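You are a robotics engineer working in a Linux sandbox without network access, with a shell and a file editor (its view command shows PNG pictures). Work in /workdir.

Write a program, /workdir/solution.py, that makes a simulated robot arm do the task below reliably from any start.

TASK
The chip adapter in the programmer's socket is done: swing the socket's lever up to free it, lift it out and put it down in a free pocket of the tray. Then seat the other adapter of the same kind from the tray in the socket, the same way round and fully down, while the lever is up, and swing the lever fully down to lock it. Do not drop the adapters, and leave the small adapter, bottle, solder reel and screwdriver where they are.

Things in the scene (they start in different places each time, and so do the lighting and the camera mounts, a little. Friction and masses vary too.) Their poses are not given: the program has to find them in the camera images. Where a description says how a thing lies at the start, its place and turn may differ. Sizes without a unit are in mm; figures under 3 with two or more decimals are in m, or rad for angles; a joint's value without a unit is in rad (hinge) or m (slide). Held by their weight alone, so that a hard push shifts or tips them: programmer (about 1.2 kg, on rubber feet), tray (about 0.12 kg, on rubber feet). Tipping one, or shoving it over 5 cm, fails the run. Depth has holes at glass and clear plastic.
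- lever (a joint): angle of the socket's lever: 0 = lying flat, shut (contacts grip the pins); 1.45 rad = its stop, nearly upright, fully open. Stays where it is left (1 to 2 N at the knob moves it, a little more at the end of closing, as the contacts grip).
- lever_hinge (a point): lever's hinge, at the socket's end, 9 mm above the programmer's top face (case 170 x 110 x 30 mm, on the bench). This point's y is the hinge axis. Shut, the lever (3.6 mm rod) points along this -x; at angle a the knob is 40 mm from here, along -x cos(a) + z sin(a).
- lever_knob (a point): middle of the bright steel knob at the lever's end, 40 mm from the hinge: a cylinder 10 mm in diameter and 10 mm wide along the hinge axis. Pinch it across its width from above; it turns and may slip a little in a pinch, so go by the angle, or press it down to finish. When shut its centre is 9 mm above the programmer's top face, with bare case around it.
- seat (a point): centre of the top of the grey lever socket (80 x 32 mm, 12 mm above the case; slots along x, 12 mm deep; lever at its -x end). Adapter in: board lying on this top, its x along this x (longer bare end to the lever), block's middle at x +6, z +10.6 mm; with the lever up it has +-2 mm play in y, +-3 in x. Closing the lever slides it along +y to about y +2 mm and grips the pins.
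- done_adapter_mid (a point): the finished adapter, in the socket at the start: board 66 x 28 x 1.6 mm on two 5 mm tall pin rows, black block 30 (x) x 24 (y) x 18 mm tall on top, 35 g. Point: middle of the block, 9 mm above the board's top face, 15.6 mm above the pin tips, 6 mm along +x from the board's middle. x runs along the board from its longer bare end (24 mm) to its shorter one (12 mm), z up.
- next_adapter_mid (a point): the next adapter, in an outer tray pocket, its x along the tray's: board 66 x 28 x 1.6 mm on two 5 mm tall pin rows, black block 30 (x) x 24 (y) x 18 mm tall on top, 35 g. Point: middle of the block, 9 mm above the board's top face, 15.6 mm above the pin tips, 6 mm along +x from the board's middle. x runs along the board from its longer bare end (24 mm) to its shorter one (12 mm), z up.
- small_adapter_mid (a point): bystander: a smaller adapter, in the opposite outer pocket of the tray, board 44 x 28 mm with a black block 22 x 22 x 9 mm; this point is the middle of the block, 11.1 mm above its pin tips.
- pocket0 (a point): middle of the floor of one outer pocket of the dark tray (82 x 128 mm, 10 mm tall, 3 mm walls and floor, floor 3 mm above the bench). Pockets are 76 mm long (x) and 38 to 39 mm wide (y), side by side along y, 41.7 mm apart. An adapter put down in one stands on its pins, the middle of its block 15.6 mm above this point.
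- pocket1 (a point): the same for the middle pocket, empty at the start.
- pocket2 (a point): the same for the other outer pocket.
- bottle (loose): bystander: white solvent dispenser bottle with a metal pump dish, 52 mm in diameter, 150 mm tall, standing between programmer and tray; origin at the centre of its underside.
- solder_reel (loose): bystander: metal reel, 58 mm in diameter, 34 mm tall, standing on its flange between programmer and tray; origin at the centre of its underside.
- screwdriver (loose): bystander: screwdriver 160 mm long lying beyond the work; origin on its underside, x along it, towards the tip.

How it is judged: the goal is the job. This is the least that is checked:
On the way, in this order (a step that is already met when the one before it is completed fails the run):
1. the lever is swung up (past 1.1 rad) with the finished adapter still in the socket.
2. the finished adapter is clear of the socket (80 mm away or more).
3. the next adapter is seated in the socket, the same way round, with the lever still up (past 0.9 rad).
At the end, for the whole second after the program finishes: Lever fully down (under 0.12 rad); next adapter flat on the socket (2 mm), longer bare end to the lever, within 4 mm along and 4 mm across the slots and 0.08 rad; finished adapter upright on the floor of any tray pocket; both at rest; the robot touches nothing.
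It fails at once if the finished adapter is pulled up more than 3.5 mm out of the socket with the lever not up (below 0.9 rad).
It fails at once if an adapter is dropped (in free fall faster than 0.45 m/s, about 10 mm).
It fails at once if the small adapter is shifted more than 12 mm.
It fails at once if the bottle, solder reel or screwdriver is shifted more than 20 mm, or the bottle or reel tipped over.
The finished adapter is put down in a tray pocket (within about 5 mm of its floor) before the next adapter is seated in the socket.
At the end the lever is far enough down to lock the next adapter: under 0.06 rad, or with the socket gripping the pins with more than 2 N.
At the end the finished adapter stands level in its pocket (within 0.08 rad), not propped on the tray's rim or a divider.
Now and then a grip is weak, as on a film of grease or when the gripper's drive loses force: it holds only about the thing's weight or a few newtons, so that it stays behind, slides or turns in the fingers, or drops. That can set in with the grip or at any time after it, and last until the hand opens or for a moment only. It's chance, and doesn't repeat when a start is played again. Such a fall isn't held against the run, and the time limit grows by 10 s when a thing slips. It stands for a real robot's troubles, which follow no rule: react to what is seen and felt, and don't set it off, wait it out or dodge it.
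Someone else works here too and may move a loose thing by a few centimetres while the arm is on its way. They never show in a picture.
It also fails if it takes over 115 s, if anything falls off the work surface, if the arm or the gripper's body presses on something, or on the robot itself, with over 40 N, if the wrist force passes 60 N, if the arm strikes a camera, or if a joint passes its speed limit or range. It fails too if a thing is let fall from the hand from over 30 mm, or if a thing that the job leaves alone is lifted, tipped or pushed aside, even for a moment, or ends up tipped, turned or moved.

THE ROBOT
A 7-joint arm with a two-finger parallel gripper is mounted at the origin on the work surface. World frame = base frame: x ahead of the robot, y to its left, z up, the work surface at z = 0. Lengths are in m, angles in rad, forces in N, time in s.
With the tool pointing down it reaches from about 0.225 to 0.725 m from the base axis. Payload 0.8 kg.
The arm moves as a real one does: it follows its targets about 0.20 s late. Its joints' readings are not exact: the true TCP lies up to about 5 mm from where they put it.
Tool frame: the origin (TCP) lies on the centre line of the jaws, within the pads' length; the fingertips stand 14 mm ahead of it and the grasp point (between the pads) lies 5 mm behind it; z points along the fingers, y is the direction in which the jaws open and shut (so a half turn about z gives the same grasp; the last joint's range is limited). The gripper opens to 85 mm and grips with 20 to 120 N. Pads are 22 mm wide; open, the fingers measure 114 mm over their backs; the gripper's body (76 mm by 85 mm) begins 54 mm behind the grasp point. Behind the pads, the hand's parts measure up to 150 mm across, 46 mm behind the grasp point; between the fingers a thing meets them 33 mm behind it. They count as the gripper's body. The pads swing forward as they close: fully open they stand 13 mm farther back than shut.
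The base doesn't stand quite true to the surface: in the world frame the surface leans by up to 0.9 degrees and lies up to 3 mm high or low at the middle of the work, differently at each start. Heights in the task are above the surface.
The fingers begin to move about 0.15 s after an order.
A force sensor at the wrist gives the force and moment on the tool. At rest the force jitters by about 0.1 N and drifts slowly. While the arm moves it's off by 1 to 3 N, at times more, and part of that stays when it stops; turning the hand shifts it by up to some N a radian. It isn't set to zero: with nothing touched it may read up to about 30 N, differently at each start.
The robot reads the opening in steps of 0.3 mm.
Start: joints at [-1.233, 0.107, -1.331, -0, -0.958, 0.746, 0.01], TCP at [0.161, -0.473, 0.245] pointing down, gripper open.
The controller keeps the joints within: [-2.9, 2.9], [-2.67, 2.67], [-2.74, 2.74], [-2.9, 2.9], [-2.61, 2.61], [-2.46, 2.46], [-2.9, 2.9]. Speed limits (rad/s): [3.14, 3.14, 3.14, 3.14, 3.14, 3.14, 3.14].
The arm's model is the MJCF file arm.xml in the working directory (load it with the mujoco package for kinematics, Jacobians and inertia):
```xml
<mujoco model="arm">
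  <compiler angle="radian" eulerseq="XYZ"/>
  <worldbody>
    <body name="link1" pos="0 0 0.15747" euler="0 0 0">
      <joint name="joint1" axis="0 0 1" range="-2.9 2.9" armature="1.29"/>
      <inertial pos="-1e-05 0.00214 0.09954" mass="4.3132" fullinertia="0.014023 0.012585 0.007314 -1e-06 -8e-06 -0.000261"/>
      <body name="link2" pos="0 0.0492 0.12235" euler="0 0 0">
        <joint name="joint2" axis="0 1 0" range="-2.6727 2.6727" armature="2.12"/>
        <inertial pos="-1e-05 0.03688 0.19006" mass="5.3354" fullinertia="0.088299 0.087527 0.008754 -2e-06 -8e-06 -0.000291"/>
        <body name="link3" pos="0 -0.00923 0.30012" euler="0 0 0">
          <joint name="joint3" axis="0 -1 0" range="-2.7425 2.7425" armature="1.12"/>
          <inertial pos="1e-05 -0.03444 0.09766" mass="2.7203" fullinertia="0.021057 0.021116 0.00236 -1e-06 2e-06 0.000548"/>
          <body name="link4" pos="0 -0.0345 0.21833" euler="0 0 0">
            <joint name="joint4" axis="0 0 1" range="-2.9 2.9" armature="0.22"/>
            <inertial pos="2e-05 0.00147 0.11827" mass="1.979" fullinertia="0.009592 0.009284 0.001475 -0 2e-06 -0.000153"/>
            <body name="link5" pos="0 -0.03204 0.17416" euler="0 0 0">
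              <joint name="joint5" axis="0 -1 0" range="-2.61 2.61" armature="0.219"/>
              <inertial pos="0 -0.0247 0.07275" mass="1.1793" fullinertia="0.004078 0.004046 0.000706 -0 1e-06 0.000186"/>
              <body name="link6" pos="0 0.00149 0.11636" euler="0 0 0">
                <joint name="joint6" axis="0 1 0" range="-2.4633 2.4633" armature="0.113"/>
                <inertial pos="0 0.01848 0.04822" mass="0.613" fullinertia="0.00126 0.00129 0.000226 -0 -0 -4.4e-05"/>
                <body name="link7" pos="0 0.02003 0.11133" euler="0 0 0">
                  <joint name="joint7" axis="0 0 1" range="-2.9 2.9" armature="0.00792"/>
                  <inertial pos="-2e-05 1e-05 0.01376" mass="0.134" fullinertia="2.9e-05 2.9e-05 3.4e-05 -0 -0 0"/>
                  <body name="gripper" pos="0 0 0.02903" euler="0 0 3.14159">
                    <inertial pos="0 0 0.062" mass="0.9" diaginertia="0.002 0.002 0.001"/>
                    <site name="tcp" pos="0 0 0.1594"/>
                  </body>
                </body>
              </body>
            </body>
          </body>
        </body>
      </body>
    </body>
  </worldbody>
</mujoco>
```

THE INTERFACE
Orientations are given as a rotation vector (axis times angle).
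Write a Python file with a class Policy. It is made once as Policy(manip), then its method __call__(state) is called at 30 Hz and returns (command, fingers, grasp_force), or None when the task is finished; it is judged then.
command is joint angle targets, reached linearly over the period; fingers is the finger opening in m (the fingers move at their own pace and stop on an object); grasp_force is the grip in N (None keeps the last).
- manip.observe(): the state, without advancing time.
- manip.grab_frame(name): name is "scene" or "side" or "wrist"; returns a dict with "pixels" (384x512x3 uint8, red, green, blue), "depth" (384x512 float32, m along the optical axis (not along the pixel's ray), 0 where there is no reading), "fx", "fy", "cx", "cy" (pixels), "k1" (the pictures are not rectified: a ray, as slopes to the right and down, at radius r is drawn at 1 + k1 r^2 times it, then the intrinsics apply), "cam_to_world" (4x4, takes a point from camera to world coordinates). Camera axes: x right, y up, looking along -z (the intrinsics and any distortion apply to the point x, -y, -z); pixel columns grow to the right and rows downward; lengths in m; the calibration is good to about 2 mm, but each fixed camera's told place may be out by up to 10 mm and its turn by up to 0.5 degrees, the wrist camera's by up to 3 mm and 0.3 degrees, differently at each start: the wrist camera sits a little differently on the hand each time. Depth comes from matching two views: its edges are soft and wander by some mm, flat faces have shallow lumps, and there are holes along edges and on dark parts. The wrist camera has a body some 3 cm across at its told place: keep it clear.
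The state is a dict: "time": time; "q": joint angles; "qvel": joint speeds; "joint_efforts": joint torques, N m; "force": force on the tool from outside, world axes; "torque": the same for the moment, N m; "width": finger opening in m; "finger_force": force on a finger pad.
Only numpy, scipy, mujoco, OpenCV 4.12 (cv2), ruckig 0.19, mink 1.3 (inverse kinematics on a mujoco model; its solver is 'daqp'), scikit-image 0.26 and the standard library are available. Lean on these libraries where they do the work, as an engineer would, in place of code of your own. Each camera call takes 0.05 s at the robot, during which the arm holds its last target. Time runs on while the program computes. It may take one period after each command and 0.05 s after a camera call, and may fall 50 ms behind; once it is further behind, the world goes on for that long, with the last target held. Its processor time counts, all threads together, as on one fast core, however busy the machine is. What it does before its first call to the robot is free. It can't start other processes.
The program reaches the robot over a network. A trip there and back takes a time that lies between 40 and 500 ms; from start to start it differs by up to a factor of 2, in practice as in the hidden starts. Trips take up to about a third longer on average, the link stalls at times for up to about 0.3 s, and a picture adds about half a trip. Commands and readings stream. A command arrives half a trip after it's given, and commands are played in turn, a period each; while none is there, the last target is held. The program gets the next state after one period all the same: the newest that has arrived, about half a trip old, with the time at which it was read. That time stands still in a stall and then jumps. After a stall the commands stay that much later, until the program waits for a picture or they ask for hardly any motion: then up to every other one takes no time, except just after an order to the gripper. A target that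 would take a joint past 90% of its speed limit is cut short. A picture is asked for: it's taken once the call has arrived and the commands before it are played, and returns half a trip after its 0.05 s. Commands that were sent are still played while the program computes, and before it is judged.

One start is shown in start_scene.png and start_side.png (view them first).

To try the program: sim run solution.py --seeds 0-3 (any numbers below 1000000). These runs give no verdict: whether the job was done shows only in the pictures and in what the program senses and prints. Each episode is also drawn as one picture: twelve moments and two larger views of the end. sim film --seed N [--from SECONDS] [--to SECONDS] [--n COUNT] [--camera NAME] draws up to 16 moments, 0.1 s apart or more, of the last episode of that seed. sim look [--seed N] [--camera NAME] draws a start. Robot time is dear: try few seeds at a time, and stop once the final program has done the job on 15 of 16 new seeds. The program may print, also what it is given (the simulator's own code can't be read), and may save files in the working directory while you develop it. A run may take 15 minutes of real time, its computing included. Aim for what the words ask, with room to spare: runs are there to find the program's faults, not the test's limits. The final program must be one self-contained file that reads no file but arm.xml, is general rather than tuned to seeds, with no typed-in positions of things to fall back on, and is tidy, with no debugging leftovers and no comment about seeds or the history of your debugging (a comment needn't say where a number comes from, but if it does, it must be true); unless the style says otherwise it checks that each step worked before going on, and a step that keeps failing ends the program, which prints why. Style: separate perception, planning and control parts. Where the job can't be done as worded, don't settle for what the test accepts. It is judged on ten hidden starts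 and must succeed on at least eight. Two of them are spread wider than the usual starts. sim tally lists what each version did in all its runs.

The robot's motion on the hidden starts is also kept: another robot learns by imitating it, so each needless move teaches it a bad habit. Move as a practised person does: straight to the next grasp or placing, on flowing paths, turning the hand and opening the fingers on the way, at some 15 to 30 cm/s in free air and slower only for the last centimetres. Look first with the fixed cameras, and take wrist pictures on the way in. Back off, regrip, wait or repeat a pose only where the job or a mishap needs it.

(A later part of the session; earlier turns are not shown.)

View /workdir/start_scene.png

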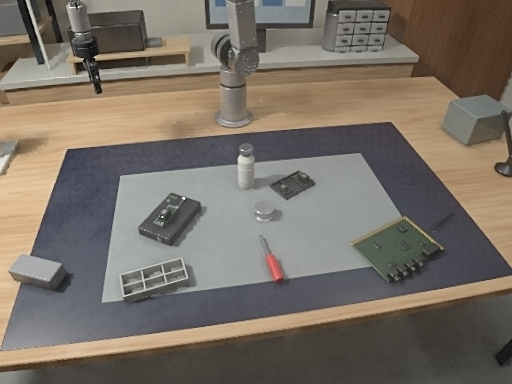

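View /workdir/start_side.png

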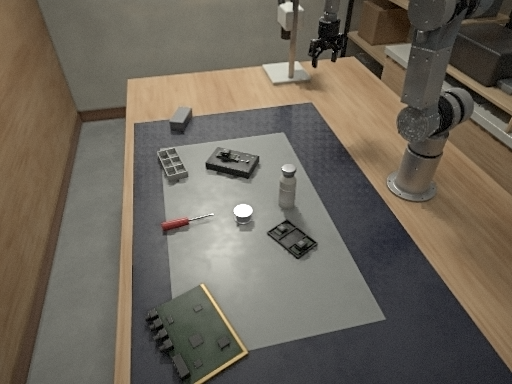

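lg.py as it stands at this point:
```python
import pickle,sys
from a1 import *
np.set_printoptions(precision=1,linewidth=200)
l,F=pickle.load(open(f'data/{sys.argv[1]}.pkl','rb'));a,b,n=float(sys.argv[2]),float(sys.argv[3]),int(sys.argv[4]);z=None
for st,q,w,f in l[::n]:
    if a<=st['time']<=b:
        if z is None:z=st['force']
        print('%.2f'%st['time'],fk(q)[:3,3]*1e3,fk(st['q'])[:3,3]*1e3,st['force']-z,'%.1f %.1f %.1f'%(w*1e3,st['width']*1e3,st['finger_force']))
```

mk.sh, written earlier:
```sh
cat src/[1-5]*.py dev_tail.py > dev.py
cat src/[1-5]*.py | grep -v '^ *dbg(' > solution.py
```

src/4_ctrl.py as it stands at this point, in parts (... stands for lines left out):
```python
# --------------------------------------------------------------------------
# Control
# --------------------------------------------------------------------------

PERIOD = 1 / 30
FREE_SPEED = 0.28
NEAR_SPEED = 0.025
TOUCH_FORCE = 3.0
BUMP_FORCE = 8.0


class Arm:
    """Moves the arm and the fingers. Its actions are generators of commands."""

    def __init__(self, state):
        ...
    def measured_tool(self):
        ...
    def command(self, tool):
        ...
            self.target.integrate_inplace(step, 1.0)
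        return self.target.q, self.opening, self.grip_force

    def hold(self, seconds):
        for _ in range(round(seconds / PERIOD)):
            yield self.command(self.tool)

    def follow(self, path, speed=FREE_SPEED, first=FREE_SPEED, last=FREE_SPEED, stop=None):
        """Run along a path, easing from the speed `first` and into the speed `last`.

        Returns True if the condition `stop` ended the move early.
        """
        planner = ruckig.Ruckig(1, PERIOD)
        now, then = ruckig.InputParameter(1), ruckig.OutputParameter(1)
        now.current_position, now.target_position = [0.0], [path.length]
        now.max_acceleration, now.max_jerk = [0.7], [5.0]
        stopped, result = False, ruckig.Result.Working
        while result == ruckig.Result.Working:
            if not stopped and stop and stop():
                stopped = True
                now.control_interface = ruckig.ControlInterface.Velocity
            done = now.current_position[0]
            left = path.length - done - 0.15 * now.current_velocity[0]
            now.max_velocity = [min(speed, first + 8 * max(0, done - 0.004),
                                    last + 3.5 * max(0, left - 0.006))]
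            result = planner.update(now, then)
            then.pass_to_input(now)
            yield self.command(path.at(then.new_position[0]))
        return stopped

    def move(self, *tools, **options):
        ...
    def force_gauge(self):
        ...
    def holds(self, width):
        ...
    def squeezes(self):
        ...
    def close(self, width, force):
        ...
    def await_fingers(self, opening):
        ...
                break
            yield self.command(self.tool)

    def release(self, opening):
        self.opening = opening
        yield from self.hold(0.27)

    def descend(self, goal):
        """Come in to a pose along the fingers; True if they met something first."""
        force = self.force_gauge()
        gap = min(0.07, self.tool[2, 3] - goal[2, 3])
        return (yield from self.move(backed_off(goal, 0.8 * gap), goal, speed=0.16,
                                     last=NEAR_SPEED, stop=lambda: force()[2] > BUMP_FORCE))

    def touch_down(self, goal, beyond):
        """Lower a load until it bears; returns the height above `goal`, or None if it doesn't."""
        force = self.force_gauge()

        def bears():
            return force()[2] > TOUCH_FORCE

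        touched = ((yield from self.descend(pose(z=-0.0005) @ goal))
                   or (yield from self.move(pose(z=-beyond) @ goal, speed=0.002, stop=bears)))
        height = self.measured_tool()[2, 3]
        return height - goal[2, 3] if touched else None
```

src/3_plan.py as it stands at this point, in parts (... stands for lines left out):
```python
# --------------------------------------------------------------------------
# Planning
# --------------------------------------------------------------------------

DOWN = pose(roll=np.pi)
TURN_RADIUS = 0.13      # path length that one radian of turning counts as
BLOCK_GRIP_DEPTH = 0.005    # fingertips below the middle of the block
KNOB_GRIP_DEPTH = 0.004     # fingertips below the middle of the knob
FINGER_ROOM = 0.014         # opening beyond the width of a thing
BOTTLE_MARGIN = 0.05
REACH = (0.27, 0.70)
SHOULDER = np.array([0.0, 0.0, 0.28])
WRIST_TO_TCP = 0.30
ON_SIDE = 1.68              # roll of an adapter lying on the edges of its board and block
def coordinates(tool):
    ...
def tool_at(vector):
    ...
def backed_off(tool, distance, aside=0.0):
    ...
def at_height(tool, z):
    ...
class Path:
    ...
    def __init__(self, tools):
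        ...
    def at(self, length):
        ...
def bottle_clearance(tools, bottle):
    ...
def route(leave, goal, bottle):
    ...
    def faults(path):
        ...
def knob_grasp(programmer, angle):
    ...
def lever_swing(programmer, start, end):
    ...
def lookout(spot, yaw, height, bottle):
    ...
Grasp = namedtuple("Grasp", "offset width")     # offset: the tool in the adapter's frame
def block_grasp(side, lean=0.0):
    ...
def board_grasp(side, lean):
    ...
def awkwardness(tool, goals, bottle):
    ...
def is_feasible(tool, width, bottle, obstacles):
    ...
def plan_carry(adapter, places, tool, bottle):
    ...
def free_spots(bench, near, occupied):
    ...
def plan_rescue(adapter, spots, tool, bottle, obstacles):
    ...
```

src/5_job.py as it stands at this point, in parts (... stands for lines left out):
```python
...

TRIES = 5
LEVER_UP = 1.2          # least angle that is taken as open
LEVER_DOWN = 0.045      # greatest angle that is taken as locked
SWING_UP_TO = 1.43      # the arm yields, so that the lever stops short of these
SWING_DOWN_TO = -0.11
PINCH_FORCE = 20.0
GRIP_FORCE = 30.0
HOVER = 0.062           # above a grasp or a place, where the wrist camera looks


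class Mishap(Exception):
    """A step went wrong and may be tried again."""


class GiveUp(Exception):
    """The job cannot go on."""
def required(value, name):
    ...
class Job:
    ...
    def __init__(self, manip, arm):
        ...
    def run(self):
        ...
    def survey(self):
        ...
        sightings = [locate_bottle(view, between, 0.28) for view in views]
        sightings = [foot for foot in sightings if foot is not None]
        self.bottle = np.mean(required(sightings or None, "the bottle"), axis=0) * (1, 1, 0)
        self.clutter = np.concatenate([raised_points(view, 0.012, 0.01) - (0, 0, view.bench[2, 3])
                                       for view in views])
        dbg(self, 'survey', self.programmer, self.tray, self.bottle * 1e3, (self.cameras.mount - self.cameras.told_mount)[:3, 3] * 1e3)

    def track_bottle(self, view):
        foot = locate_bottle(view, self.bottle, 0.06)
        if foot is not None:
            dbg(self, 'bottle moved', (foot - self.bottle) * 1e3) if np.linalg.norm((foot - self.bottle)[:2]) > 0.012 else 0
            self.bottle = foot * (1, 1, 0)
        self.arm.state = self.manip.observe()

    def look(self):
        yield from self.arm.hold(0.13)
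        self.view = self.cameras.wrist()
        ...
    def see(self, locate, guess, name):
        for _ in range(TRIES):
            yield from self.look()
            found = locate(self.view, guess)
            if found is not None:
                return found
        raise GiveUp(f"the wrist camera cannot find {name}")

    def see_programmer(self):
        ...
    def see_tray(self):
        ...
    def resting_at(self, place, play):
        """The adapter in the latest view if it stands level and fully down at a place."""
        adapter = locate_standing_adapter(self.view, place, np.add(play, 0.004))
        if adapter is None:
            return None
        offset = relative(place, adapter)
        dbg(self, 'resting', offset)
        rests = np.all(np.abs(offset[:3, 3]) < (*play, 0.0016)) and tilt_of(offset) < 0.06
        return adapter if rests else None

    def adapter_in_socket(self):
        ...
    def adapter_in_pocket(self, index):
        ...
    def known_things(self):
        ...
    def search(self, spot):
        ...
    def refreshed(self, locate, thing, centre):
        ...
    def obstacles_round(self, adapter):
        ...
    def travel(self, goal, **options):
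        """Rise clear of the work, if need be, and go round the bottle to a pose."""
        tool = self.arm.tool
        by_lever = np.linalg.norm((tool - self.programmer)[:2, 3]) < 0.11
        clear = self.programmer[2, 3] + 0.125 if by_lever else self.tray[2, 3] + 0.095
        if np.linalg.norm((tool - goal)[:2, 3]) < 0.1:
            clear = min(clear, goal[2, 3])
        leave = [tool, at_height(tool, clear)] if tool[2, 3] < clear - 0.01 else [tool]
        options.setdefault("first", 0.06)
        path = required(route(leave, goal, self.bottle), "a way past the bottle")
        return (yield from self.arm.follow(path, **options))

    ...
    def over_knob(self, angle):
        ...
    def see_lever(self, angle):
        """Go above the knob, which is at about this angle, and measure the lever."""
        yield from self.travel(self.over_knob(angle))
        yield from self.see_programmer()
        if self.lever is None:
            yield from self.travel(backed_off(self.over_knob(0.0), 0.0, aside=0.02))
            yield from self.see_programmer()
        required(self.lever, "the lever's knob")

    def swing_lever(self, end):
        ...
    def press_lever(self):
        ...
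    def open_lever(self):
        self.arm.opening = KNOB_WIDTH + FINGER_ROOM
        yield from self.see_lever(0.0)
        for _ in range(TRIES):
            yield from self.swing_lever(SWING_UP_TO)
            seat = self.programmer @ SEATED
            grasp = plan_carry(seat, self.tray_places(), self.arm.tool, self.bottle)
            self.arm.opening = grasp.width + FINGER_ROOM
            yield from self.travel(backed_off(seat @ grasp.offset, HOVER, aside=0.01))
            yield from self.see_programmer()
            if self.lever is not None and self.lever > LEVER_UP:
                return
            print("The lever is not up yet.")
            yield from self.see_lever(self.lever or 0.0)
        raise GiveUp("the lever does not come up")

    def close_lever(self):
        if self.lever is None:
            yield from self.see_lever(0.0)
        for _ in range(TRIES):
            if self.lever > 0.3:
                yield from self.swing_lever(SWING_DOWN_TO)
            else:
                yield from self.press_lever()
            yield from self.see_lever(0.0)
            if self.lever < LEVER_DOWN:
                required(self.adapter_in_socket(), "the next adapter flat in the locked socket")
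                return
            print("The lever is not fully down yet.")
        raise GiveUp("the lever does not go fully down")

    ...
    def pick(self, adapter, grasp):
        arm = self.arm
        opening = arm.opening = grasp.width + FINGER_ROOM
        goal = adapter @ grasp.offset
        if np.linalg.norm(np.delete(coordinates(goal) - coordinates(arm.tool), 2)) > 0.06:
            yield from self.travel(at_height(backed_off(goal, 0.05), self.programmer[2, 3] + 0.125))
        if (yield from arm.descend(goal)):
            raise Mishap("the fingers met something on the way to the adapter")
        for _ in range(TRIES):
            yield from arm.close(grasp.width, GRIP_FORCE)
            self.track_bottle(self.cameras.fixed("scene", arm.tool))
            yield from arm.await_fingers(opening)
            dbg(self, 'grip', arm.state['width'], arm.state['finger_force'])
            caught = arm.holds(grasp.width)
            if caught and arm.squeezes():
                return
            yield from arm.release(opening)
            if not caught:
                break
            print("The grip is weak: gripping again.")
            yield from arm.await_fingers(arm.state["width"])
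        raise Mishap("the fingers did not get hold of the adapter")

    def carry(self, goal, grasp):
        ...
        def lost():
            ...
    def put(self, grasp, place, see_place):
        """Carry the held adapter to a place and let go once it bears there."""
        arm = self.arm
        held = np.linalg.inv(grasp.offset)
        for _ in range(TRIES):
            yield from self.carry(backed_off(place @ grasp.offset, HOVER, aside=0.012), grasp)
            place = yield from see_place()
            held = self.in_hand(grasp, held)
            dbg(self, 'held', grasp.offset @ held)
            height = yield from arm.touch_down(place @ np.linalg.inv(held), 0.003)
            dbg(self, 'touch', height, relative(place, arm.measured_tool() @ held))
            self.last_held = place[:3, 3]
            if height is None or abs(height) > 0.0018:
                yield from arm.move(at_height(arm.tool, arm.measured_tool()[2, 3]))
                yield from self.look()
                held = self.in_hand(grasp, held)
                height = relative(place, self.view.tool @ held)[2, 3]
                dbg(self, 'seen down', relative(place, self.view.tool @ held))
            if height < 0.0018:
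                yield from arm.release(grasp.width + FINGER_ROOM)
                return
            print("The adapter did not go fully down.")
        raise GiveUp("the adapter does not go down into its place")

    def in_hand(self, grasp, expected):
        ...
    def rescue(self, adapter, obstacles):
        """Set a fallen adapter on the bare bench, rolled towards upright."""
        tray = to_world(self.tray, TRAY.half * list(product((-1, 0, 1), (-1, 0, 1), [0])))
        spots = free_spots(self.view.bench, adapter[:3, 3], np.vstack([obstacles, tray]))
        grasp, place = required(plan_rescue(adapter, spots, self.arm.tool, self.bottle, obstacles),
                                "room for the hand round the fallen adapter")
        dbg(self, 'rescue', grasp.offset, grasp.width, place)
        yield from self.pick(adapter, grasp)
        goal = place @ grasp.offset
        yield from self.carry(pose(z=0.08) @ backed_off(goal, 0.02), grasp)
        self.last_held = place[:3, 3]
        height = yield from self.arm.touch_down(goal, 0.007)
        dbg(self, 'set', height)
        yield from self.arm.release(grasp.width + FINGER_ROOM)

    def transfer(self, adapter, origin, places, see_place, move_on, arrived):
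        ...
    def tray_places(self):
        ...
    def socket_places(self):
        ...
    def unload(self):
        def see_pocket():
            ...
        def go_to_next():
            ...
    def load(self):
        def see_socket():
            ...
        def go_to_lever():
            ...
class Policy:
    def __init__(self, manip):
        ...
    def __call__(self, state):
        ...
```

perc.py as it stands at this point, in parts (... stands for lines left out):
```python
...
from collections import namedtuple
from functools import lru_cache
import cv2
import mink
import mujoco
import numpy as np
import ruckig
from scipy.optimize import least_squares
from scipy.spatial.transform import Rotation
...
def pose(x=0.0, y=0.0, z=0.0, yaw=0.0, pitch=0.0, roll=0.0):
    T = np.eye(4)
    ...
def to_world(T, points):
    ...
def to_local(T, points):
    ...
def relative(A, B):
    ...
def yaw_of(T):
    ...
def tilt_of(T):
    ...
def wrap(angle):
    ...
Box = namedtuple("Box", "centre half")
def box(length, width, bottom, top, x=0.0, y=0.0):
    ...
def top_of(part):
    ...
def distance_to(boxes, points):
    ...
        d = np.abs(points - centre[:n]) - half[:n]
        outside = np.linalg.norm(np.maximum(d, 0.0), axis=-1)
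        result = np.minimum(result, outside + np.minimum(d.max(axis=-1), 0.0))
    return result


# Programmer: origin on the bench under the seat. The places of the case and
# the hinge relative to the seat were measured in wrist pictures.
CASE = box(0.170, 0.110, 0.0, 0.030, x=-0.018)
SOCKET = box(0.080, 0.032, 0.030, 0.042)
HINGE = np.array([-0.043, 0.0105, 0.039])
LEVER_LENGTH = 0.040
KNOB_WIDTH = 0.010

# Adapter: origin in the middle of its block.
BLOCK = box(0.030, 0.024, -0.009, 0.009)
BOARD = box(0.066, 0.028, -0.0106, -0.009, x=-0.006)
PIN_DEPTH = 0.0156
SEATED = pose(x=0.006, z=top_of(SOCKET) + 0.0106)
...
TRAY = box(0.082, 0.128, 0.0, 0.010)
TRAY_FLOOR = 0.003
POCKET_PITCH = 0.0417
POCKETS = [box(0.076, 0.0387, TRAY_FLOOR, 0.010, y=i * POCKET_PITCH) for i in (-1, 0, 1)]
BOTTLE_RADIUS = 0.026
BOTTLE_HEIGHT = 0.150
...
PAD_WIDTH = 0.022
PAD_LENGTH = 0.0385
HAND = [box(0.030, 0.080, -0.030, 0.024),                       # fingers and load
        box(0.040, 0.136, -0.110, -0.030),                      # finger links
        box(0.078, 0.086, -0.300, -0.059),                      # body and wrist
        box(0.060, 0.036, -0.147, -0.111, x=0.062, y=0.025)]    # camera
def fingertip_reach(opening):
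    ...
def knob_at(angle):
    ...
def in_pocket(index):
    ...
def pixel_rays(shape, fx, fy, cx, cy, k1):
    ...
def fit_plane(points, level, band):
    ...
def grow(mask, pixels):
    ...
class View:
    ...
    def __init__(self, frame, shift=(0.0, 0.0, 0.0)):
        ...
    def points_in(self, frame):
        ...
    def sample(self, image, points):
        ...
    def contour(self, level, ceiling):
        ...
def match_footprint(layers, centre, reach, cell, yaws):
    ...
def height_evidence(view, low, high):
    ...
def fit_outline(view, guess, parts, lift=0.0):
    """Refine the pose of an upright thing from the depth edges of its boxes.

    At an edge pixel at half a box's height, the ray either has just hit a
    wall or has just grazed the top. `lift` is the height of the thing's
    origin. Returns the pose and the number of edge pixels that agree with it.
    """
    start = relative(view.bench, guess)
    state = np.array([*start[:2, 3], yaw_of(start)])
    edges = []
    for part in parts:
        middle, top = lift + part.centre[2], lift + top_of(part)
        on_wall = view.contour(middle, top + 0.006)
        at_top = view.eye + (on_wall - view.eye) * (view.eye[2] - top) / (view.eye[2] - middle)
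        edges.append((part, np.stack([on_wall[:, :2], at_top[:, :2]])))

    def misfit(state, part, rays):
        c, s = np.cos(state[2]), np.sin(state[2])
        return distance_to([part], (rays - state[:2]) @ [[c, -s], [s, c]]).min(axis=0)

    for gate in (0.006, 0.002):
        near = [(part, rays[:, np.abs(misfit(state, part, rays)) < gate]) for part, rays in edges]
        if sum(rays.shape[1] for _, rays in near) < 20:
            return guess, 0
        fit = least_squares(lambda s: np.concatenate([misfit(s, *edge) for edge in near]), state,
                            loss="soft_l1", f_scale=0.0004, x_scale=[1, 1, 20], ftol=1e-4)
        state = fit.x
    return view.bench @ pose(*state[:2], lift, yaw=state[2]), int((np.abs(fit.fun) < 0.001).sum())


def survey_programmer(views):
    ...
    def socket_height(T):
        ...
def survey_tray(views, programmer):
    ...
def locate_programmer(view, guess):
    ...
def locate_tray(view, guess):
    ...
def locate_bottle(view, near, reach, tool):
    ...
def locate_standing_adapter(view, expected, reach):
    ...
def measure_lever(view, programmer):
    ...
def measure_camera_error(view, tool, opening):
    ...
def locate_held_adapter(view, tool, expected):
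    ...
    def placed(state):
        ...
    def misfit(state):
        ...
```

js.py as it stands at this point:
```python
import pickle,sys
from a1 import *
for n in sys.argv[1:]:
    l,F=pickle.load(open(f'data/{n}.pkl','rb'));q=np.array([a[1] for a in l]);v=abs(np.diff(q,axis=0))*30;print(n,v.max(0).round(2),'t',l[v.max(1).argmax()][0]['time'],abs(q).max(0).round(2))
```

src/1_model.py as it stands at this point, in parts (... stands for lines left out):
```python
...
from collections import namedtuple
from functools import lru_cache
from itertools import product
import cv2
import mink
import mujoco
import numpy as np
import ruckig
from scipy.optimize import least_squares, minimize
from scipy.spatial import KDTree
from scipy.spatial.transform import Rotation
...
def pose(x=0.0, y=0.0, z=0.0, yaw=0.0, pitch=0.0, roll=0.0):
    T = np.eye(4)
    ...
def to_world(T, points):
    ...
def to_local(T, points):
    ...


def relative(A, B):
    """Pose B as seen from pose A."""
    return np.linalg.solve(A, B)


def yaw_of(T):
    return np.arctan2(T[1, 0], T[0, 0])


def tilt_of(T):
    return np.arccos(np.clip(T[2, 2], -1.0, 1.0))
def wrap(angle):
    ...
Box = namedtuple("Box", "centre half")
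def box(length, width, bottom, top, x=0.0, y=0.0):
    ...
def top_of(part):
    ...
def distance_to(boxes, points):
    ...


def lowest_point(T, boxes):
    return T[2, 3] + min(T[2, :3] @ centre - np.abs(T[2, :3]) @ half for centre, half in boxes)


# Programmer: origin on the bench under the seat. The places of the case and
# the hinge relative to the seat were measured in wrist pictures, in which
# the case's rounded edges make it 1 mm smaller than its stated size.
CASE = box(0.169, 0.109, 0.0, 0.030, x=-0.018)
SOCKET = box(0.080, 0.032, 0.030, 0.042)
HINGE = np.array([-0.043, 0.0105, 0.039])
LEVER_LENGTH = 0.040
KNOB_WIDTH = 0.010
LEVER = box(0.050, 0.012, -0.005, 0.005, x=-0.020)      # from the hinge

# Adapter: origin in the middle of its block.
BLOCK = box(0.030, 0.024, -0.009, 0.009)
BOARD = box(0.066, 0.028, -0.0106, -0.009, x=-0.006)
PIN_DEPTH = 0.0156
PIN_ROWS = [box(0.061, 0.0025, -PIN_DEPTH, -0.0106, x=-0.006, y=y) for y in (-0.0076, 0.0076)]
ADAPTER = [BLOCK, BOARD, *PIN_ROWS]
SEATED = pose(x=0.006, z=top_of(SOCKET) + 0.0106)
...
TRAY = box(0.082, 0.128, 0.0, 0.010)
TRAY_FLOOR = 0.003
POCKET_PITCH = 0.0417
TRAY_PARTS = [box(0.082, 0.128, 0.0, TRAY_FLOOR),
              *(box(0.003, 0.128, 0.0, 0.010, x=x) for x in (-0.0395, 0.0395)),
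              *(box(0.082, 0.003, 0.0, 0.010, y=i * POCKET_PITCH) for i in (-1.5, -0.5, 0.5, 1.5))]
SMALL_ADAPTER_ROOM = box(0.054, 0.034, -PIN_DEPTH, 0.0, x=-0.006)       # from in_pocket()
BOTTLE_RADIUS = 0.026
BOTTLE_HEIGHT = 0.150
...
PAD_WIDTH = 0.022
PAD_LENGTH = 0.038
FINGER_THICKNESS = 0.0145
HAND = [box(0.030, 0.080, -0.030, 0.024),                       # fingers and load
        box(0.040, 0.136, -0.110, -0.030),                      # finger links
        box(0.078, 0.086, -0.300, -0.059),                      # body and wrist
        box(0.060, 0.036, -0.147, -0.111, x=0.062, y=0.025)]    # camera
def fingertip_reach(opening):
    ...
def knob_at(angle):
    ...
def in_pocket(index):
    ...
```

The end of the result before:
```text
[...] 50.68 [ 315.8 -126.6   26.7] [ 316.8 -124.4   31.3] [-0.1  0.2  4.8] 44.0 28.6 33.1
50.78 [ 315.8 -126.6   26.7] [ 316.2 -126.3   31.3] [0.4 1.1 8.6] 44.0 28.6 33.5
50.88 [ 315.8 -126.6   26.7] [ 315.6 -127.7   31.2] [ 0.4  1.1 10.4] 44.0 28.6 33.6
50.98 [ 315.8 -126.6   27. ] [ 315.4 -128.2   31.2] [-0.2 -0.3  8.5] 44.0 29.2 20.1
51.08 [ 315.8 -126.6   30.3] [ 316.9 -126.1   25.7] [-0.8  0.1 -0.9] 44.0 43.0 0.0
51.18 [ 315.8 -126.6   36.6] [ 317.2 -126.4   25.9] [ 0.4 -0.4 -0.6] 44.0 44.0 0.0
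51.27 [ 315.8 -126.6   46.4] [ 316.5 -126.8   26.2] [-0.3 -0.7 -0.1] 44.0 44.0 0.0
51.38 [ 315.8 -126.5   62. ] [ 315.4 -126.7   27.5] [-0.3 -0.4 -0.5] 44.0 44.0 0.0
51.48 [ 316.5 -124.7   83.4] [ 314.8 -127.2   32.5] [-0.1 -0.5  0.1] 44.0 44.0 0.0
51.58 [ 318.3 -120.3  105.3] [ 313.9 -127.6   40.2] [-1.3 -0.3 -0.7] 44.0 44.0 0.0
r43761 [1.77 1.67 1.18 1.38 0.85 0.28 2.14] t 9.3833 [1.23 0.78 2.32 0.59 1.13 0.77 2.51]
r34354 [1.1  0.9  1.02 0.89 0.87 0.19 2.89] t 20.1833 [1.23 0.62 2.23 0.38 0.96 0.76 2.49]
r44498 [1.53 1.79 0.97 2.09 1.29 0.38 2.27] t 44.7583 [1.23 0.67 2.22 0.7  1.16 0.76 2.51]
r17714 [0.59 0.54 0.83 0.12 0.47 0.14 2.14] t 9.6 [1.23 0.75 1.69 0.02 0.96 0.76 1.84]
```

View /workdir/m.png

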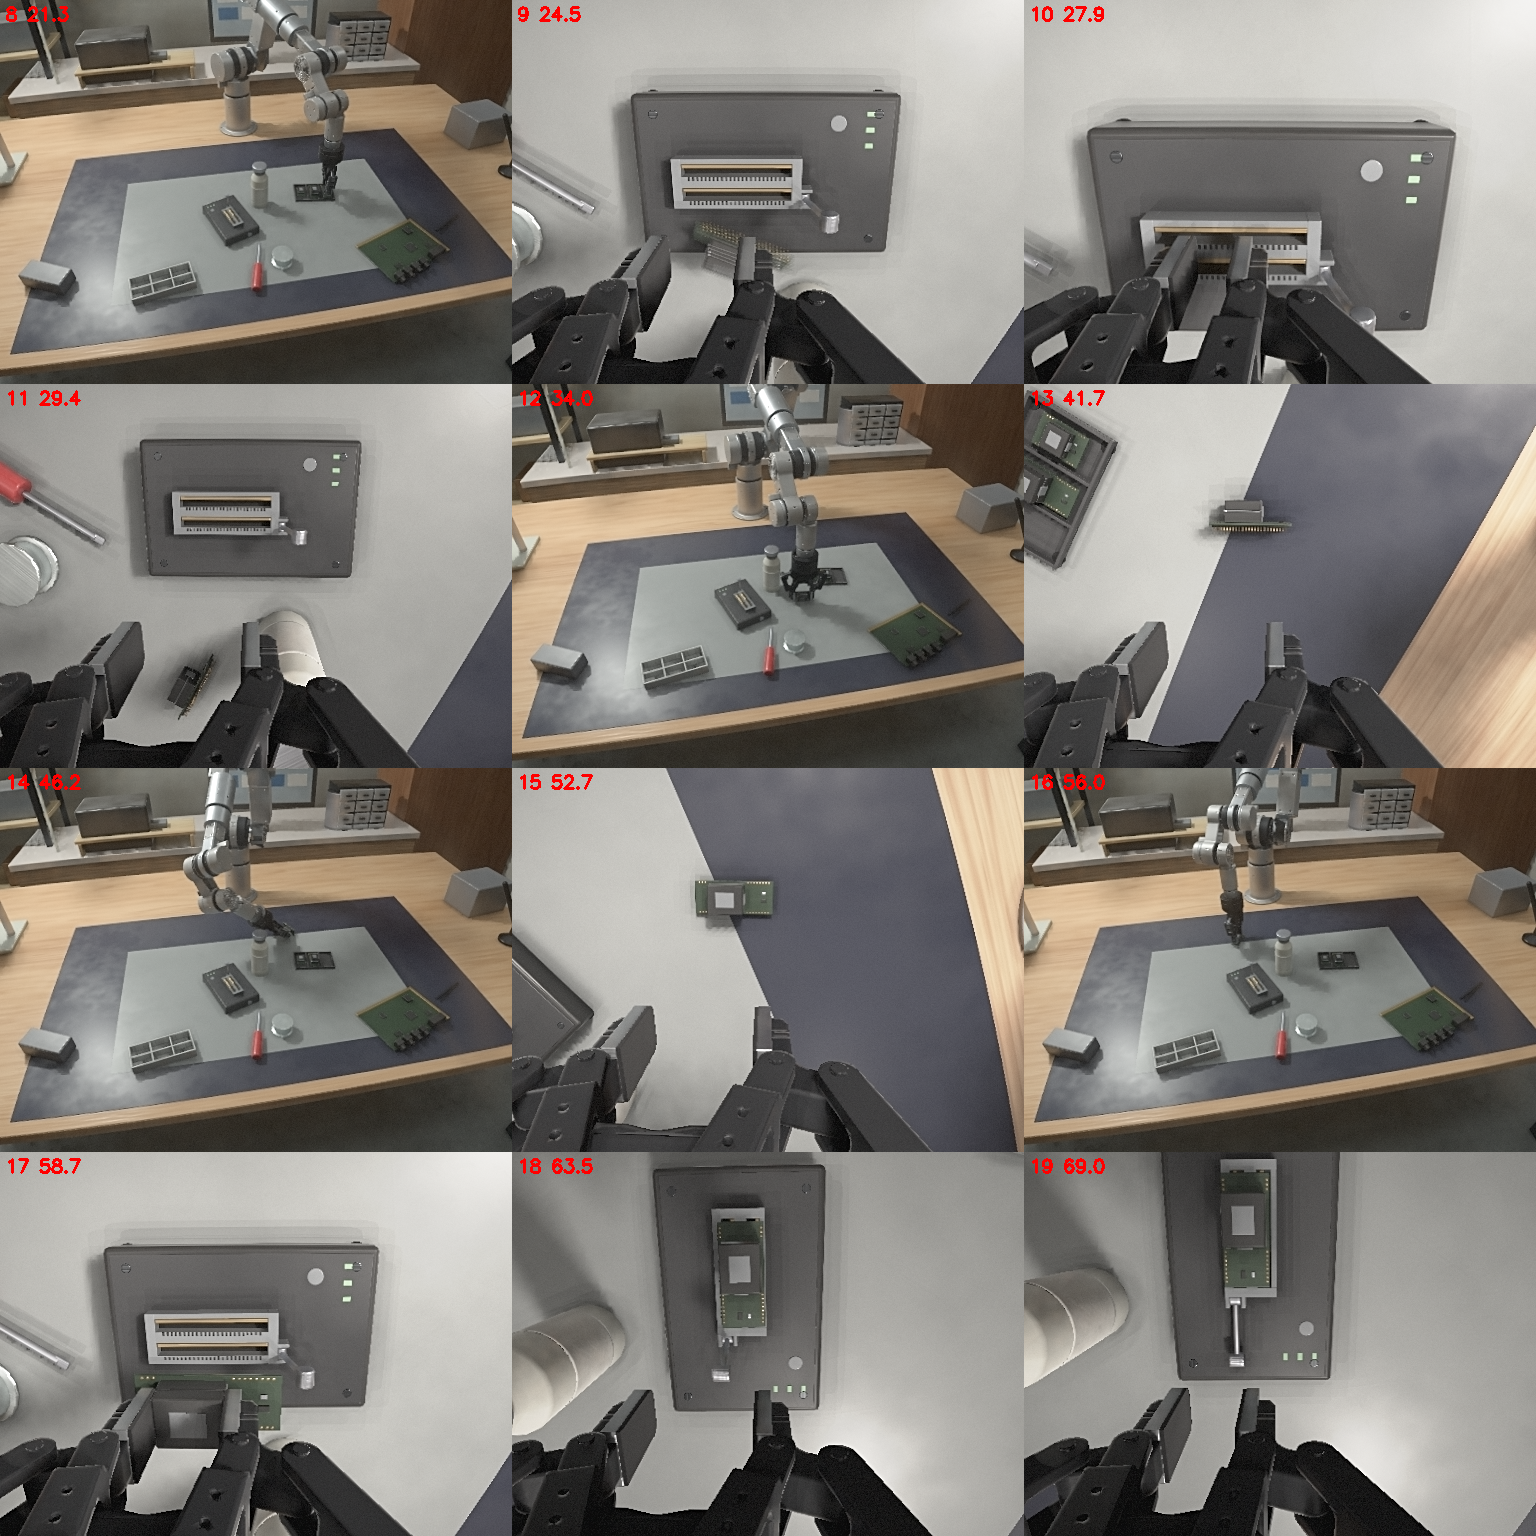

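```bash
cd /workdir; python - <<'E'
s=open('src/4_ctrl.py').read()
a=s.index('    def follow');b=s.index('    def move')
s=s[:a]+'''    def follow(self, path, speed=FREE_SPEED, first=None, last=None, stop=None):
        """Run along a path, with optional lower speeds for its first and last stretch.

        Returns True if the condition `stop` ended the move early.
        """
        stretch = min(SLOW_STRETCH, path.length / 3)
        legs = [(stretch, first, first)] if first else []
        if last:
            legs.append((path.length - stretch, speed, last))
        legs.append((path.length, last or speed, 0.0))
        if stretch < SLOW_STRETCH:
            legs = [(path.length, min(limit for _, limit, _ in legs), 0.0)]
        planner = ruckig.Ruckig(1, PERIOD)
        now, then = ruckig.InputParameter(1), ruckig.OutputParameter(1)
        now.current_position, now.max_acceleration, now.max_jerk = [0.0], [0.7], [4.0]
        stopped = False
        for end, limit, end_speed in legs:
            now.target_position, now.target_velocity, now.max_velocity = [end], [end_speed], [limit]
            result = ruckig.Result.Working
            while result == ruckig.Result.Working:
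                if not stopped and stop and stop():
                    stopped = True
                    now.control_interface = ruckig.ControlInterface.Velocity
                    now.target_velocity = [0.0]
                result = planner.update(now, then)
                then.pass_to_input(now)
                yield self.command(path.at(then.new_position[0]))
            if stopped:
                return True
        return False

'''+s[b:]
s=s[:s.index('    def descend')]+'''    def descend(self, goal):
        """Come in to a pose along the fingers; True if they met something first."""
        force = self.force_gauge()
        gap = min(0.07, self.tool[2, 3] - goal[2, 3])
        return (yield from self.move(backed_off(goal, 0.8 * gap), goal, speed=DESCENT_SPEED,
                                     last=NEAR_SPEED, stop=lambda: force()[2] > BUMP_FORCE))

    def touch_down(self, goal, width, beyond):
        """Lower a held thing straight down, at most `beyond` the goal, until it bears.

        Returns the height above the goal at which it did, or None.
        """
        force = self.force_gauge()

        def height():
            return self.measured_tool()[2, 3] - goal[2, 3]

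        def over():
            limit = TOUCH_FORCE if height() < 0.0012 else BUMP_FORCE
            return force()[2] > limit or not self.holds(width)

        above = pose(z=0.8 * (self.tool[2, 3] - goal[2, 3])) @ goal
        stopped = ((yield from self.move(above, pose(z=-0.0005) @ goal, speed=DESCENT_SPEED,
                                         last=NEAR_SPEED, stop=over))
                   or (yield from self.move(pose(z=-beyond) @ goal, speed=0.002, stop=over)))
        return height() if stopped and self.holds(width) else None


'''
s=s.replace("NEAR_SPEED = 0.025\n","DESCENT_SPEED = 0.16\nNEAR_SPEED = 0.025\nSLOW_STRETCH = 0.008\n")
open('src/4_ctrl.py','w').write(s)

s=open('src/3_plan.py').read()
s=s.replace("TURN_RADIUS = 0.13 ","TURN_RADIUS = 0.16 ")
open('src/3_plan.py','w').write(s)

s=open('src/5_job.py').read()
s=s.replace("np.linalg.inv(held), 0.003)","np.linalg.inv(held), grasp.width, 0.003)").replace("touch_down(goal, 0.007)","touch_down(goal, grasp.width, 0.007)")
open('src/5_job.py','w').write(s)
s=open('src/2_perc.py').read()
s=s.replace("(view.eye[2] - top) /","(view.eye[2] - top + DROP.get(id(part), 0)) /")
open('src/2_perc.py','w').write(s)
E
sh mk.sh; cat > t5.py <<'E'
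import dev,pickle,glob
from dev import *
np.set_printoptions(precision=2,suppress=True,linewidth=200)
def edge(v,P,axis,sign,half,span,z):
    t=np.arange(-.003,.003,.0001);u=np.linspace(*span,12);G=np.zeros((12,len(t),3));G[...,axis]=sign*(half+t);G[...,1-axis]=u[:,None];G[...,2]=z
    g=v.sample(v.pixels.mean(2),to_world(relative(v.bench,P),G)).mean(0);d=abs(g[8:]-g[:-8]);return t[4+d.argmax()]*1e3
V=[]
for n in 'r86797 r87932 r60057 r58419 r57512 r59201 r17714'.split():
    l,F=pickle.load(open(f'data/{n}.pkl','rb'));dev.DROP={};P=survey_programmer([View(f,f['cam_to_world'],None) for f in F[:2]])
    W=[f for f in F[3:] if f['name']=='wrist'];V.append((P,[View(W[i],W[i]['cam_to_world'],None) for i in(0,1,4,-2,-1)]))
for size,dc,ds in((.169,0,0),(.170,.0045,0),(.170,.003,0),(.170,.0045,.0015)):
    dev.CASE=box(size,size-.06,0,.03,x=-.018);dev.DROP={id(dev.CASE):dc,id(SOCKET):ds};R=[]
    for P0,vs in V:
        r=[]
        for v in vs:
            P=locate_programmer(v,P0)
            r.append([edge(v,P,0,1,.04,(-.012,.012),.042),-edge(v,P,0,-1,.04,(-.013,0),.042),edge(v,P,1,1,.016,(.0365,.039),.042),-edge(v,P,1,-1,.016,(.0365,.039),.042),-edge(v,P,1,-1,.016,(-.039,-.0365),.042)])
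        R.append(r)
    R=np.array(R);print(size,dc,ds);print(np.c_[np.median(R,0),np.std(R,0)])
E
python t5.py; python lg.py r58419 32.8 34 2
```

```text
0.169 0 0
[[-0.9  -0.7   0.1   0.2  -0.1   0.44  0.3   0.1   0.18  0.13]
 [-0.2  -0.2  -0.2  -0.1  -0.1   0.29  0.33  0.75  0.21  0.38]
 [-0.   -0.2  -0.1   0.   -0.1   0.19  0.27  0.24  0.23  0.36]
 [ 0.2   0.2   0.2   0.1  -0.1   0.12  0.26  0.14  0.11  0.17]
 [-0.8  -0.6   0.1   0.1  -0.1   0.51  0.37  0.16  0.15  0.16]]
0.17 0.0045 0
[[-0.1   0.3   0.1   0.1  -0.2   0.38  0.15  0.07  0.19  0.18]
 [ 0.3   0.4   0.2   0.3   0.1   0.25  0.33  0.88  0.36  0.38]
 [ 0.4   0.4   0.2   0.1   0.    0.26  0.3   0.13  0.26  0.31]
 [ 0.2   0.3  -0.1  -0.1  -0.2   0.11  0.19  0.1   0.11  0.21]
 [-0.    0.4  -0.1  -0.1  -0.3   0.33  0.26  0.13  0.07  0.18]]
0.17 0.003 0
[[-0.5  -0.1   0.1   0.1  -0.2   0.39  0.16  0.09  0.15  0.2 ]
 [ 0.1   0.1  -0.    0.2   0.    0.21  0.22  0.8   0.19  0.27]
 [ 0.2   0.2   0.1   0.1   0.    0.19  0.19  0.14  0.23  0.24]
 [ 0.2   0.3  -0.    0.   -0.2   0.1   0.17  0.07  0.11  0.17]
 [-0.4  -0.1  -0.    0.   -0.2   0.37  0.2   0.14  0.15  0.18]]
0.17 0.0045 0.0015
[[-0.1   0.2   0.1   0.   -0.2   0.34  0.16  0.07  0.18  0.2 ]
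 [ 0.3   0.4   0.3   0.4   0.2   0.25  0.35  0.88  0.38  0.39]
 [ 0.4   0.5   0.2   0.2   0.1   0.32  0.33  0.21  0.33  0.32]
 [ 0.2   0.4  -0.1  -0.1  -0.3   0.09  0.18  0.1   0.11  0.19]
 [-0.    0.4  -0.1  -0.1  -0.3   0.37  0.26  0.13  0.08  0.2 ]]
32.82 [483.8 152.2  38.3] [481.9 151.3  44.2] [0. 0. 0.] 0.0 8.9 25.6
32.88 [483.8 152.2  38.3] [481.8 151.3  42.4] [-0.2 -0.1 -0.6] 0.0 8.9 25.7
32.95 [483.8 152.2  38.3] [481.7 151.3  40.9] [-0.  -0.2  0.1] 0.0 8.9 25.8
33.02 [483.8 152.2  38.3] [481.7 151.3  40.3] [-0.7 -0.   1.3] 0.0 8.9 25.9
33.08 [483.8 152.2  38.3] [481.7 151.3  40.1] [-0.6 -0.   1.3] 24.0 8.9 25.9
33.15 [483.8 152.2  38.3] [481.7 151.3  39.9] [-0.7 -0.1  1.6] 24.0 8.9 26.0
33.22 [483.8 152.2  38.3] [481.7 151.3  39.9] [-1.  -0.1  1.6] 24.0 8.9 26.0
33.28 [483.8 152.2  38.3] [481.7 151.3  39.8] [-0.8 -0.   1.8] 24.0 8.9 26.0
33.35 [483.8 152.2  38.5] [481.7 151.3  39.8] [-0.8 -0.1  1.8] 24.0 8.9 26.0
33.42 [483.8 152.2  40.2] [483.5 152.1  38.7] [ 4.5  1.7 -6.1] 24.0 16.2 0.0
33.48 [483.8 152.2  43.7] [483.2 153.2  38.8] [ 1.9  2.  -5.2] 24.0 23.7 0.0
33.55 [483.8 152.2  48.1] [483.5 152.5  38.4] [ 3.3  1.4 -3.4] 24.0 24.1 1.3
33.62 [483.8 152.2  54.1] [483.4 152.7  38.4] [ 3.4  1.1 -4.3] 24.0 24.1 0.9
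33.68 [483.8 152.2  62.4] [483.4 152.7  38.4] [ 3.1  2.  -5.4] 24.0 24.1 0.3
33.75 [483.8 152.2  73.4] [483.3 152.6  38.4] [ 4.3  2.  -5.7] 24.0 24.1 0.2
33.82 [483.8 152.2  86.3] [481.1 151.5  39. ] [ 2.6  1.5 -6.8] 24.0 24.1 0.0
33.88 [484.2 152.2  99.5] [480.7 151.5  42.3] [ 2.7  1.7 -7.1] 24.0 24.1 0.0
33.95 [485.1 152.3 111.6] [482.2 151.8  48.8] [ 3.2  1.1 -7.1] 24.0 24.1 0.0
```

```bash
cd /workdir; python - <<'E'
def ed(n,*pairs):
    s=open(n).read()
    for a,b in pairs:
        assert a in s,a
        s=s.replace(a,b)
    open(n,'w').write(s)
ed('src/1_model.py',('''measured in wrist pictures, in which
# the case's rounded edges make it 1 mm smaller than its stated size.
CASE = box(0.169, 0.109, 0.0, 0.030, x=-0.018)
''','''measured in wrist pictures.
CASE = box(0.170, 0.110, 0.0, 0.030, x=-0.018)
CASE_ROUNDING = 0.0035      # its outline shows this far below its top
'''))
ed('src/2_perc.py',("(view.eye[2] - top + DROP.get(id(part), 0)) /","(view.eye[2] - rim) /"),
("        at_top = view","        rim = top - CASE_ROUNDING if part is CASE else top\n        at_top = view"))
ed('src/3_plan.py',("KNOB_GRIP_DEPTH = 0.004 ","KNOB_GRIP_DEPTH = 0.0035"))
ed('src/5_job.py',("-0.11\n","-0.10\n"),
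('''    def track_bottle(self, view):
        foot = locate_bottle(view, self.bottle, 0.06)
        if foot is not None:
            dbg(self, 'bottle moved', (foot - self.bottle) * 1e3) if np.linalg.norm((foot - self.bottle)[:2]) > 0.012 else 0
''','''    def track_bottle(self, view, camera_error=0.0):
        foot = locate_bottle(view, self.bottle, 0.07)
        if foot is not None and np.linalg.norm((foot - self.bottle)[:2]) > camera_error:
            dbg(self, 'bottle moved', (foot - self.bottle) * 1e3) if np.linalg.norm((foot - self.bottle)[:2]) > 0.015 else 0
'''),
('self.cameras.fixed("scene", arm.tool))','self.cameras.fixed("scene", arm.tool), camera_error=0.02)'),
('''        for _ in range(TRIES):
            yield from self.look()
            found = locate(self.view, guess)
            if found is not None:
                return found
        raise GiveUp(f"the wrist camera cannot find {name}")
''','''        """Locate a thing with the wrist camera, from higher up if it doesn't show."""
        yield from self.look()
        found = locate(self.view, guess)
        if found is None:
            yield from self.travel(pose(z=0.08) @ self.arm.tool)
            yield from self.look()
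            found = locate(self.view, guess)
        return required(found, f"{name} with the wrist camera")
'''),
('''        if self.lever is None:
            yield from self.travel(backed_off(self.over_knob(0.0), 0.0, aside=0.02))
''','''        if self.lever is None or apart(self.over_knob(angle), self.arm.tool) > SECOND_LOOK:
            yield from self.travel(backed_off(self.over_knob(0.0), 0.0, aside=0.01))
'''),
('''            yield from self.carry(backed_off(place @ grasp.offset, HOVER, aside=0.012), grasp)
            place = yield from see_place()
            held = self.in_hand(grasp, held)
''','''            yield from self.carry(backed_off(place @ grasp.offset, HOVER, aside=0.012), grasp)
            expected, place = place, (yield from see_place())
            held = self.in_hand(grasp, held)
            if apart(expected, place) > SECOND_LOOK:
                continue
'''),
('''where the wrist camera looks
''','''where the wrist camera looks
SECOND_LOOK = 0.028     # a thing found this far off is measured again from above it
'''),
('''            if height is None or abs(height) > 0.0018:
                yield from arm.move(at_height(arm.tool, arm.measured_tool()[2, 3]))
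''','''            if height is None or abs(height) > DOWN_TOLERANCE:
                yield from arm.move(at_height(arm.tool, arm.measured_tool()[2, 3]))
'''),("if height < 0.0018","if height < DOWN_TOLERANCE"),("(*play, 0.0016)","(*play, DOWN_TOLERANCE)"),
("GRIP_FORCE = 30.0\n","GRIP_FORCE = 30.0\nDOWN_TOLERANCE = 0.0018\n"),
("np.linalg.norm((tool - self.programmer)[:2, 3])","apart(tool, self.programmer)"),("np.linalg.norm((tool - goal)[:2, 3])","apart(tool, goal)"),
('''            yield from self.see_programmer()
            return self.programmer @ SEATED
''','''            yield from self.see_programmer()
            if self.lever is not None and self.lever < 1.0:
                raise GiveUp("the lever has not stayed up")
            return self.programmer @ SEATED
'''))
ed('src/1_model.py',('''def yaw_of(T)''','''def apart(A, B):
    """Distance between two poses as seen from above."""
    return np.linalg.norm((A - B)[:2, 3])


def yaw_of(T)'''))
E
sh mk.sh; cat > inject2.py <<'E'
_Q=Policy
_s=Job.survey
def _survey(j):
    _s(j);g=np.random.default_rng(int(j.tray[0,3]*1e3+abs(j.programmer[1,3])*1e5))
    for n in('tray','programmer'):
        a=g.uniform(0,6.28);setattr(j,n,pose(.04*np.cos(a),.04*np.sin(a))@getattr(j,n)@pose(yaw=g.uniform(-.15,.15)))
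    dbg(j,'shifted',j.programmer,j.tray)
Job.survey=_survey
class Policy(_Q):
    n=0;k=0;prev=1
    def __call__(s,st):
        r=super().__call__(st)
        if r is None:return r
        if not hasattr(s,'plan'):
            g=np.random.default_rng(int(abs(st['force'][0])*2)+100*int(abs(st['force'][1])));s.plan={1:int(g.integers(20,50)),3:int(g.integers(8,18)),6:int(g.integers(45,62))};print('INJECT',s.plan)
        hold=abs(r[1]-.018)<1e-6 or r[1]==0
        if hold and not s.prev:s.n+=1;s.k=0
        s.prev=hold;s.k+=1
        if hold and s.n in s.plan and s.plan[s.n]<=s.k<s.plan[s.n]+(14 if r[1] else 40):return r[0],(.0312 if r[1] else .0112),r[2]
        return r
E
cat dev.py inject2.py > devi.py; sim run devi.py --seeds 12-14
```

```text
seed 12: ran (7.53 s, 0.22 s of it while the program computed)
  peaks (forces smoothed over 0.04 s; joint_speed as a share of its limit): {'wrist_N': 0.71, 'joint_speed': 0.31}
  printed:
    0.5 survey [456.  222.    0.  -22.5   0.    0. ] [ 486. -258.    0.  -30.    0.    0.] [477.9  -9.6  -0. ] [-0.9  0.3  2.8]
    0.5 shifted [426.7 249.2   0.  -21.1   0.    0. ] [ 470.2 -221.3    0.   -28.1    0.     0. ]
    INJECT {1: 23, 3: 11, 6: 49}
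    4.9 programmer [446.4 221.1  -4.9 -22.5  -0.6  -0.2] None
    6.1 programmer [447.1 220.9  -4.9 -22.6  -0.6  -0.2] None
    Stopped: cannot find the lever's knob.
    data/r57699.pkl
seed 13: ran (43.63 s, 0.64 s of it while the program computed)
  peaks (forces smoothed over 0.04 s; joint_speed as a share of its limit): {'wrist_N': 39.14, 'joint_speed': 0.52}
  printed:
    0.7 survey [468. 144.   0. -15.   0.   0.] [ 618. -204.    0.  -30.    0.    0.] [502.8 -30.3   0. ] [-0.2 -1.7  2.4]
    0.7 shifted [437.2 118.4   0.  -21.2   0.    0. ] [ 658.  -202.     0.   -31.8    0.     0. ]
    INJECT {1: 21, 3: 8, 6: 61}
    4.8 programmer [462.9 138.7  -0.4 -16.7   0.5  -0.2] None
    6.1 programmer [470.5 136.6  -0.4 -17.1   0.5  -0.2] 0.01
    8.1 pinch 0.0089 23.4809 [-0.2 -0.8  1. ]
    9.8 swung 0.0114 0.0 [-0.   0.2 -0. ]
    12.4 programmer [469.9 137.9  -0.7 -17.1   0.8  -0.3] 0.03
    The lever is not up yet.
    14.6 programmer [470.3 136.9  -0.4 -17.    0.5  -0.2] 0.02
    16.7 pinch 0.0089 23.5176 [ 0.1 -0.5  1.5]
    18.4 swung 0.0089 19.7166 [-3.8  0.9  0. ]
    20.9 programmer [470.  137.9  -0.7 -17.1   0.8  -0.3] 1.33
    20.9 resting [-0.6  1.5 -0.7 -0.2 -0.6  0.8]
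    22.8 grip 0.0292 32.635
    26.1 tray [ 613.1 -208.8   -3.6  -34.7    0.8   -0.4]
    27.8 tray [ 612.5 -209.    -3.8  -34.7    0.9   -0.4]
    27.8 held [0.  2.3 7.2 0.  0.  0.6]
    29.0 touch 0.0168 [ 1.  -0.2 16.8  0.  -0.1 -0. ]
    30.1 seen down [ 0.8 -0.6 17.3  0.  -0.2  0.7]
    The adapter did not go fully down.
    31.8 tray [ 612.6 -209.4   -3.8  -34.7    0.9   -0.4]
    31.8 held [0.  2.  7.4 0.  0.  1.3]
    33.0 touch 0.0169 [ 0.4 -0.1 16.9  0.  -0.  -0. ]
    34.1 seen down [ 0.2 -0.1 17.3  0.  -0.1 -0.1]
    The adapter did not go fully down.
    35.7 tray [ 612.3 -209.4   -3.8  -34.6    0.9   -0.4]
    35.7 held [0.  2.4 7.2 0.  0.  0.3]
    37.0 touch 0.0167 [ 1.2  0.2 16.8  0.  -0.2  0. ]
    38.1 seen down [ 1.  -0.  17.2  0.  -0.2  0.6]
    The adapter did not go fully down.
    39.9 tray [ 612.6 -209.2   -3.8  -34.7    0.9   -0.4]
    39.9 held [0.  2.4 7.2 0.  0.  0.5]
    41.1 touch 0.0168 [ 1.1  0.2 16.8  0.  -0.2  0. ]
    42.2 seen down [ 0.9 -0.  17.2  0.  -0.2  0.5]
    The adapter did not go fully down.
    Stopped: the adapter does not go down into its place.
    WEAK 8.5917 23.2417 13
    data/r89378.pkl
seed 14: ran (60.13 s, 2.25 s of it while the program computed)
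  peaks (forces smoothed over 0.04 s; joint_speed as a share of its limit): {'wrist_N': 10.71, 'joint_speed': 0.54}
  printed:
    0.5 survey [654.  288.    0.   22.5   0.    0. ] [ 504. -300.    0.   15.    0.    0.] [535.7  -2.2   0. ] [ 1.4 -0.7  1.5]
    0.5 shifted [646.  248.8   0.   22.1   0.    0. ] [ 477.3 -270.3    0.    11.     0.     0. ]
    INJECT {1: 46, 3: 14, 6: 50}
    5.0 programmer [642.  282.   -5.1  24.6   0.   -0.4] None
    6.2 programmer [647.5 284.4  -5.1  24.3   0.   -0.4] 0.02
    8.1 pinch 0.0089 23.5782 [ 0.6 -0.9  0.3]
    9.8 swung 0.0114 0.0 [ 0.1  0.1 -0.3]
    12.2 programmer [646.7 284.8  -3.   24.2  -0.9  -0.4] 1.01
    The lever is not up yet.
    14.4 programmer [646.6 284.5  -5.1  24.3   0.   -0.4] 1.03
    16.1 pinch 0.0089 23.409 [ 0.5 -1.2  0.3]
    17.2 swung 0.0089 23.7627 [-6.2 -3.7  4. ]
    19.6 programmer [646.7 284.7  -3.1  24.3  -0.9  -0.4] 1.27
    19.6 resting [ 0.4  1.7 -2.5 -0.1  0.5  0.8]
        blob [650.1 288.   48.   24.   -0.7  -0.7] 0.8252 0.6584
    24.1 grip 0.0292 33.7365
    Mishap: the adapter slipped out of the fingers.
    25.6 at [648.9 287.5  75.7]
        blob [648.9 287.2  48.   24.9  -0.7  -0.8] 0.7971 0.5967
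    30.4 grip 0.0292 33.0725
    34.2 tray [ 494.6 -307.7   -2.2   14.4   -0.2   -0.4]
    35.6 tray [ 495.2 -307.7   -2.2   14.5   -0.3   -0.3]
    35.6 held [-0.   1.3 -1.2  0.   0.   0. ]
    37.5 touch -0.0003 [ 0.1 -0.3 -0.3  0.  -0.  -0. ]
    39.3 tray [ 494.7 -307.8   -2.2   14.4   -0.2   -0.4]
    39.3 resting [ 5.3 -1.  -0.5 -0.3  0.3  0. ]
    39.3 resting [ 6.5  0.1 -0.5  0.1 -0.   0.1]
    41.1 grip 0.0292 34.9996
    44.9 programmer [646.5 284.7  -2.6  24.4  -1.1  -0.1] 1.28
    44.9 held [-0.   0.6 -0.4  0.   0.  -0.4]
    47.4 touch None [ 0.  -0.2 -2.1 -0.  -0.  -0. ]
    48.0 seen down [ 0.1 -0.2 -2.2 -0.  -0.  -0.2]
    50.5 programmer [646.5 284.3  -5.2  24.1   0.   -0.4] 1.27
    50.5 resting [-0.9 -0.6 -0.3 -1.  -0.6 -0.1]
    52.2 pinch 0.0089 23.2256 [ 0.5 -1.   0.5]
    53.9 swung 0.0114 0.1476 [-0.2 -0.3 -0.1]
    55.6 programmer [646.9 284.5  -5.1  24.3   0.   -0.4] 0.14
    The lever is not fully down yet.
    58.7 programmer [646.5 284.4  -5.1  24.2   0.   -0.4] 0.02
    58.7 resting [-0.8  1.6 -0.3 -0.2  0.3  0.2]
    Done: the next adapter is locked in and the finished one is in the tray.
    WEAK 9.4417 53.8333 19
    data/r03478.pkl
seed 12 drawn, picture: /workdir/pics/film_26_12.png
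seed 13 drawn, picture: /workdir/pics/film_26_13.png
seed 14 drawn, picture: /workdir/pics/film_26_14.png
3 run
```

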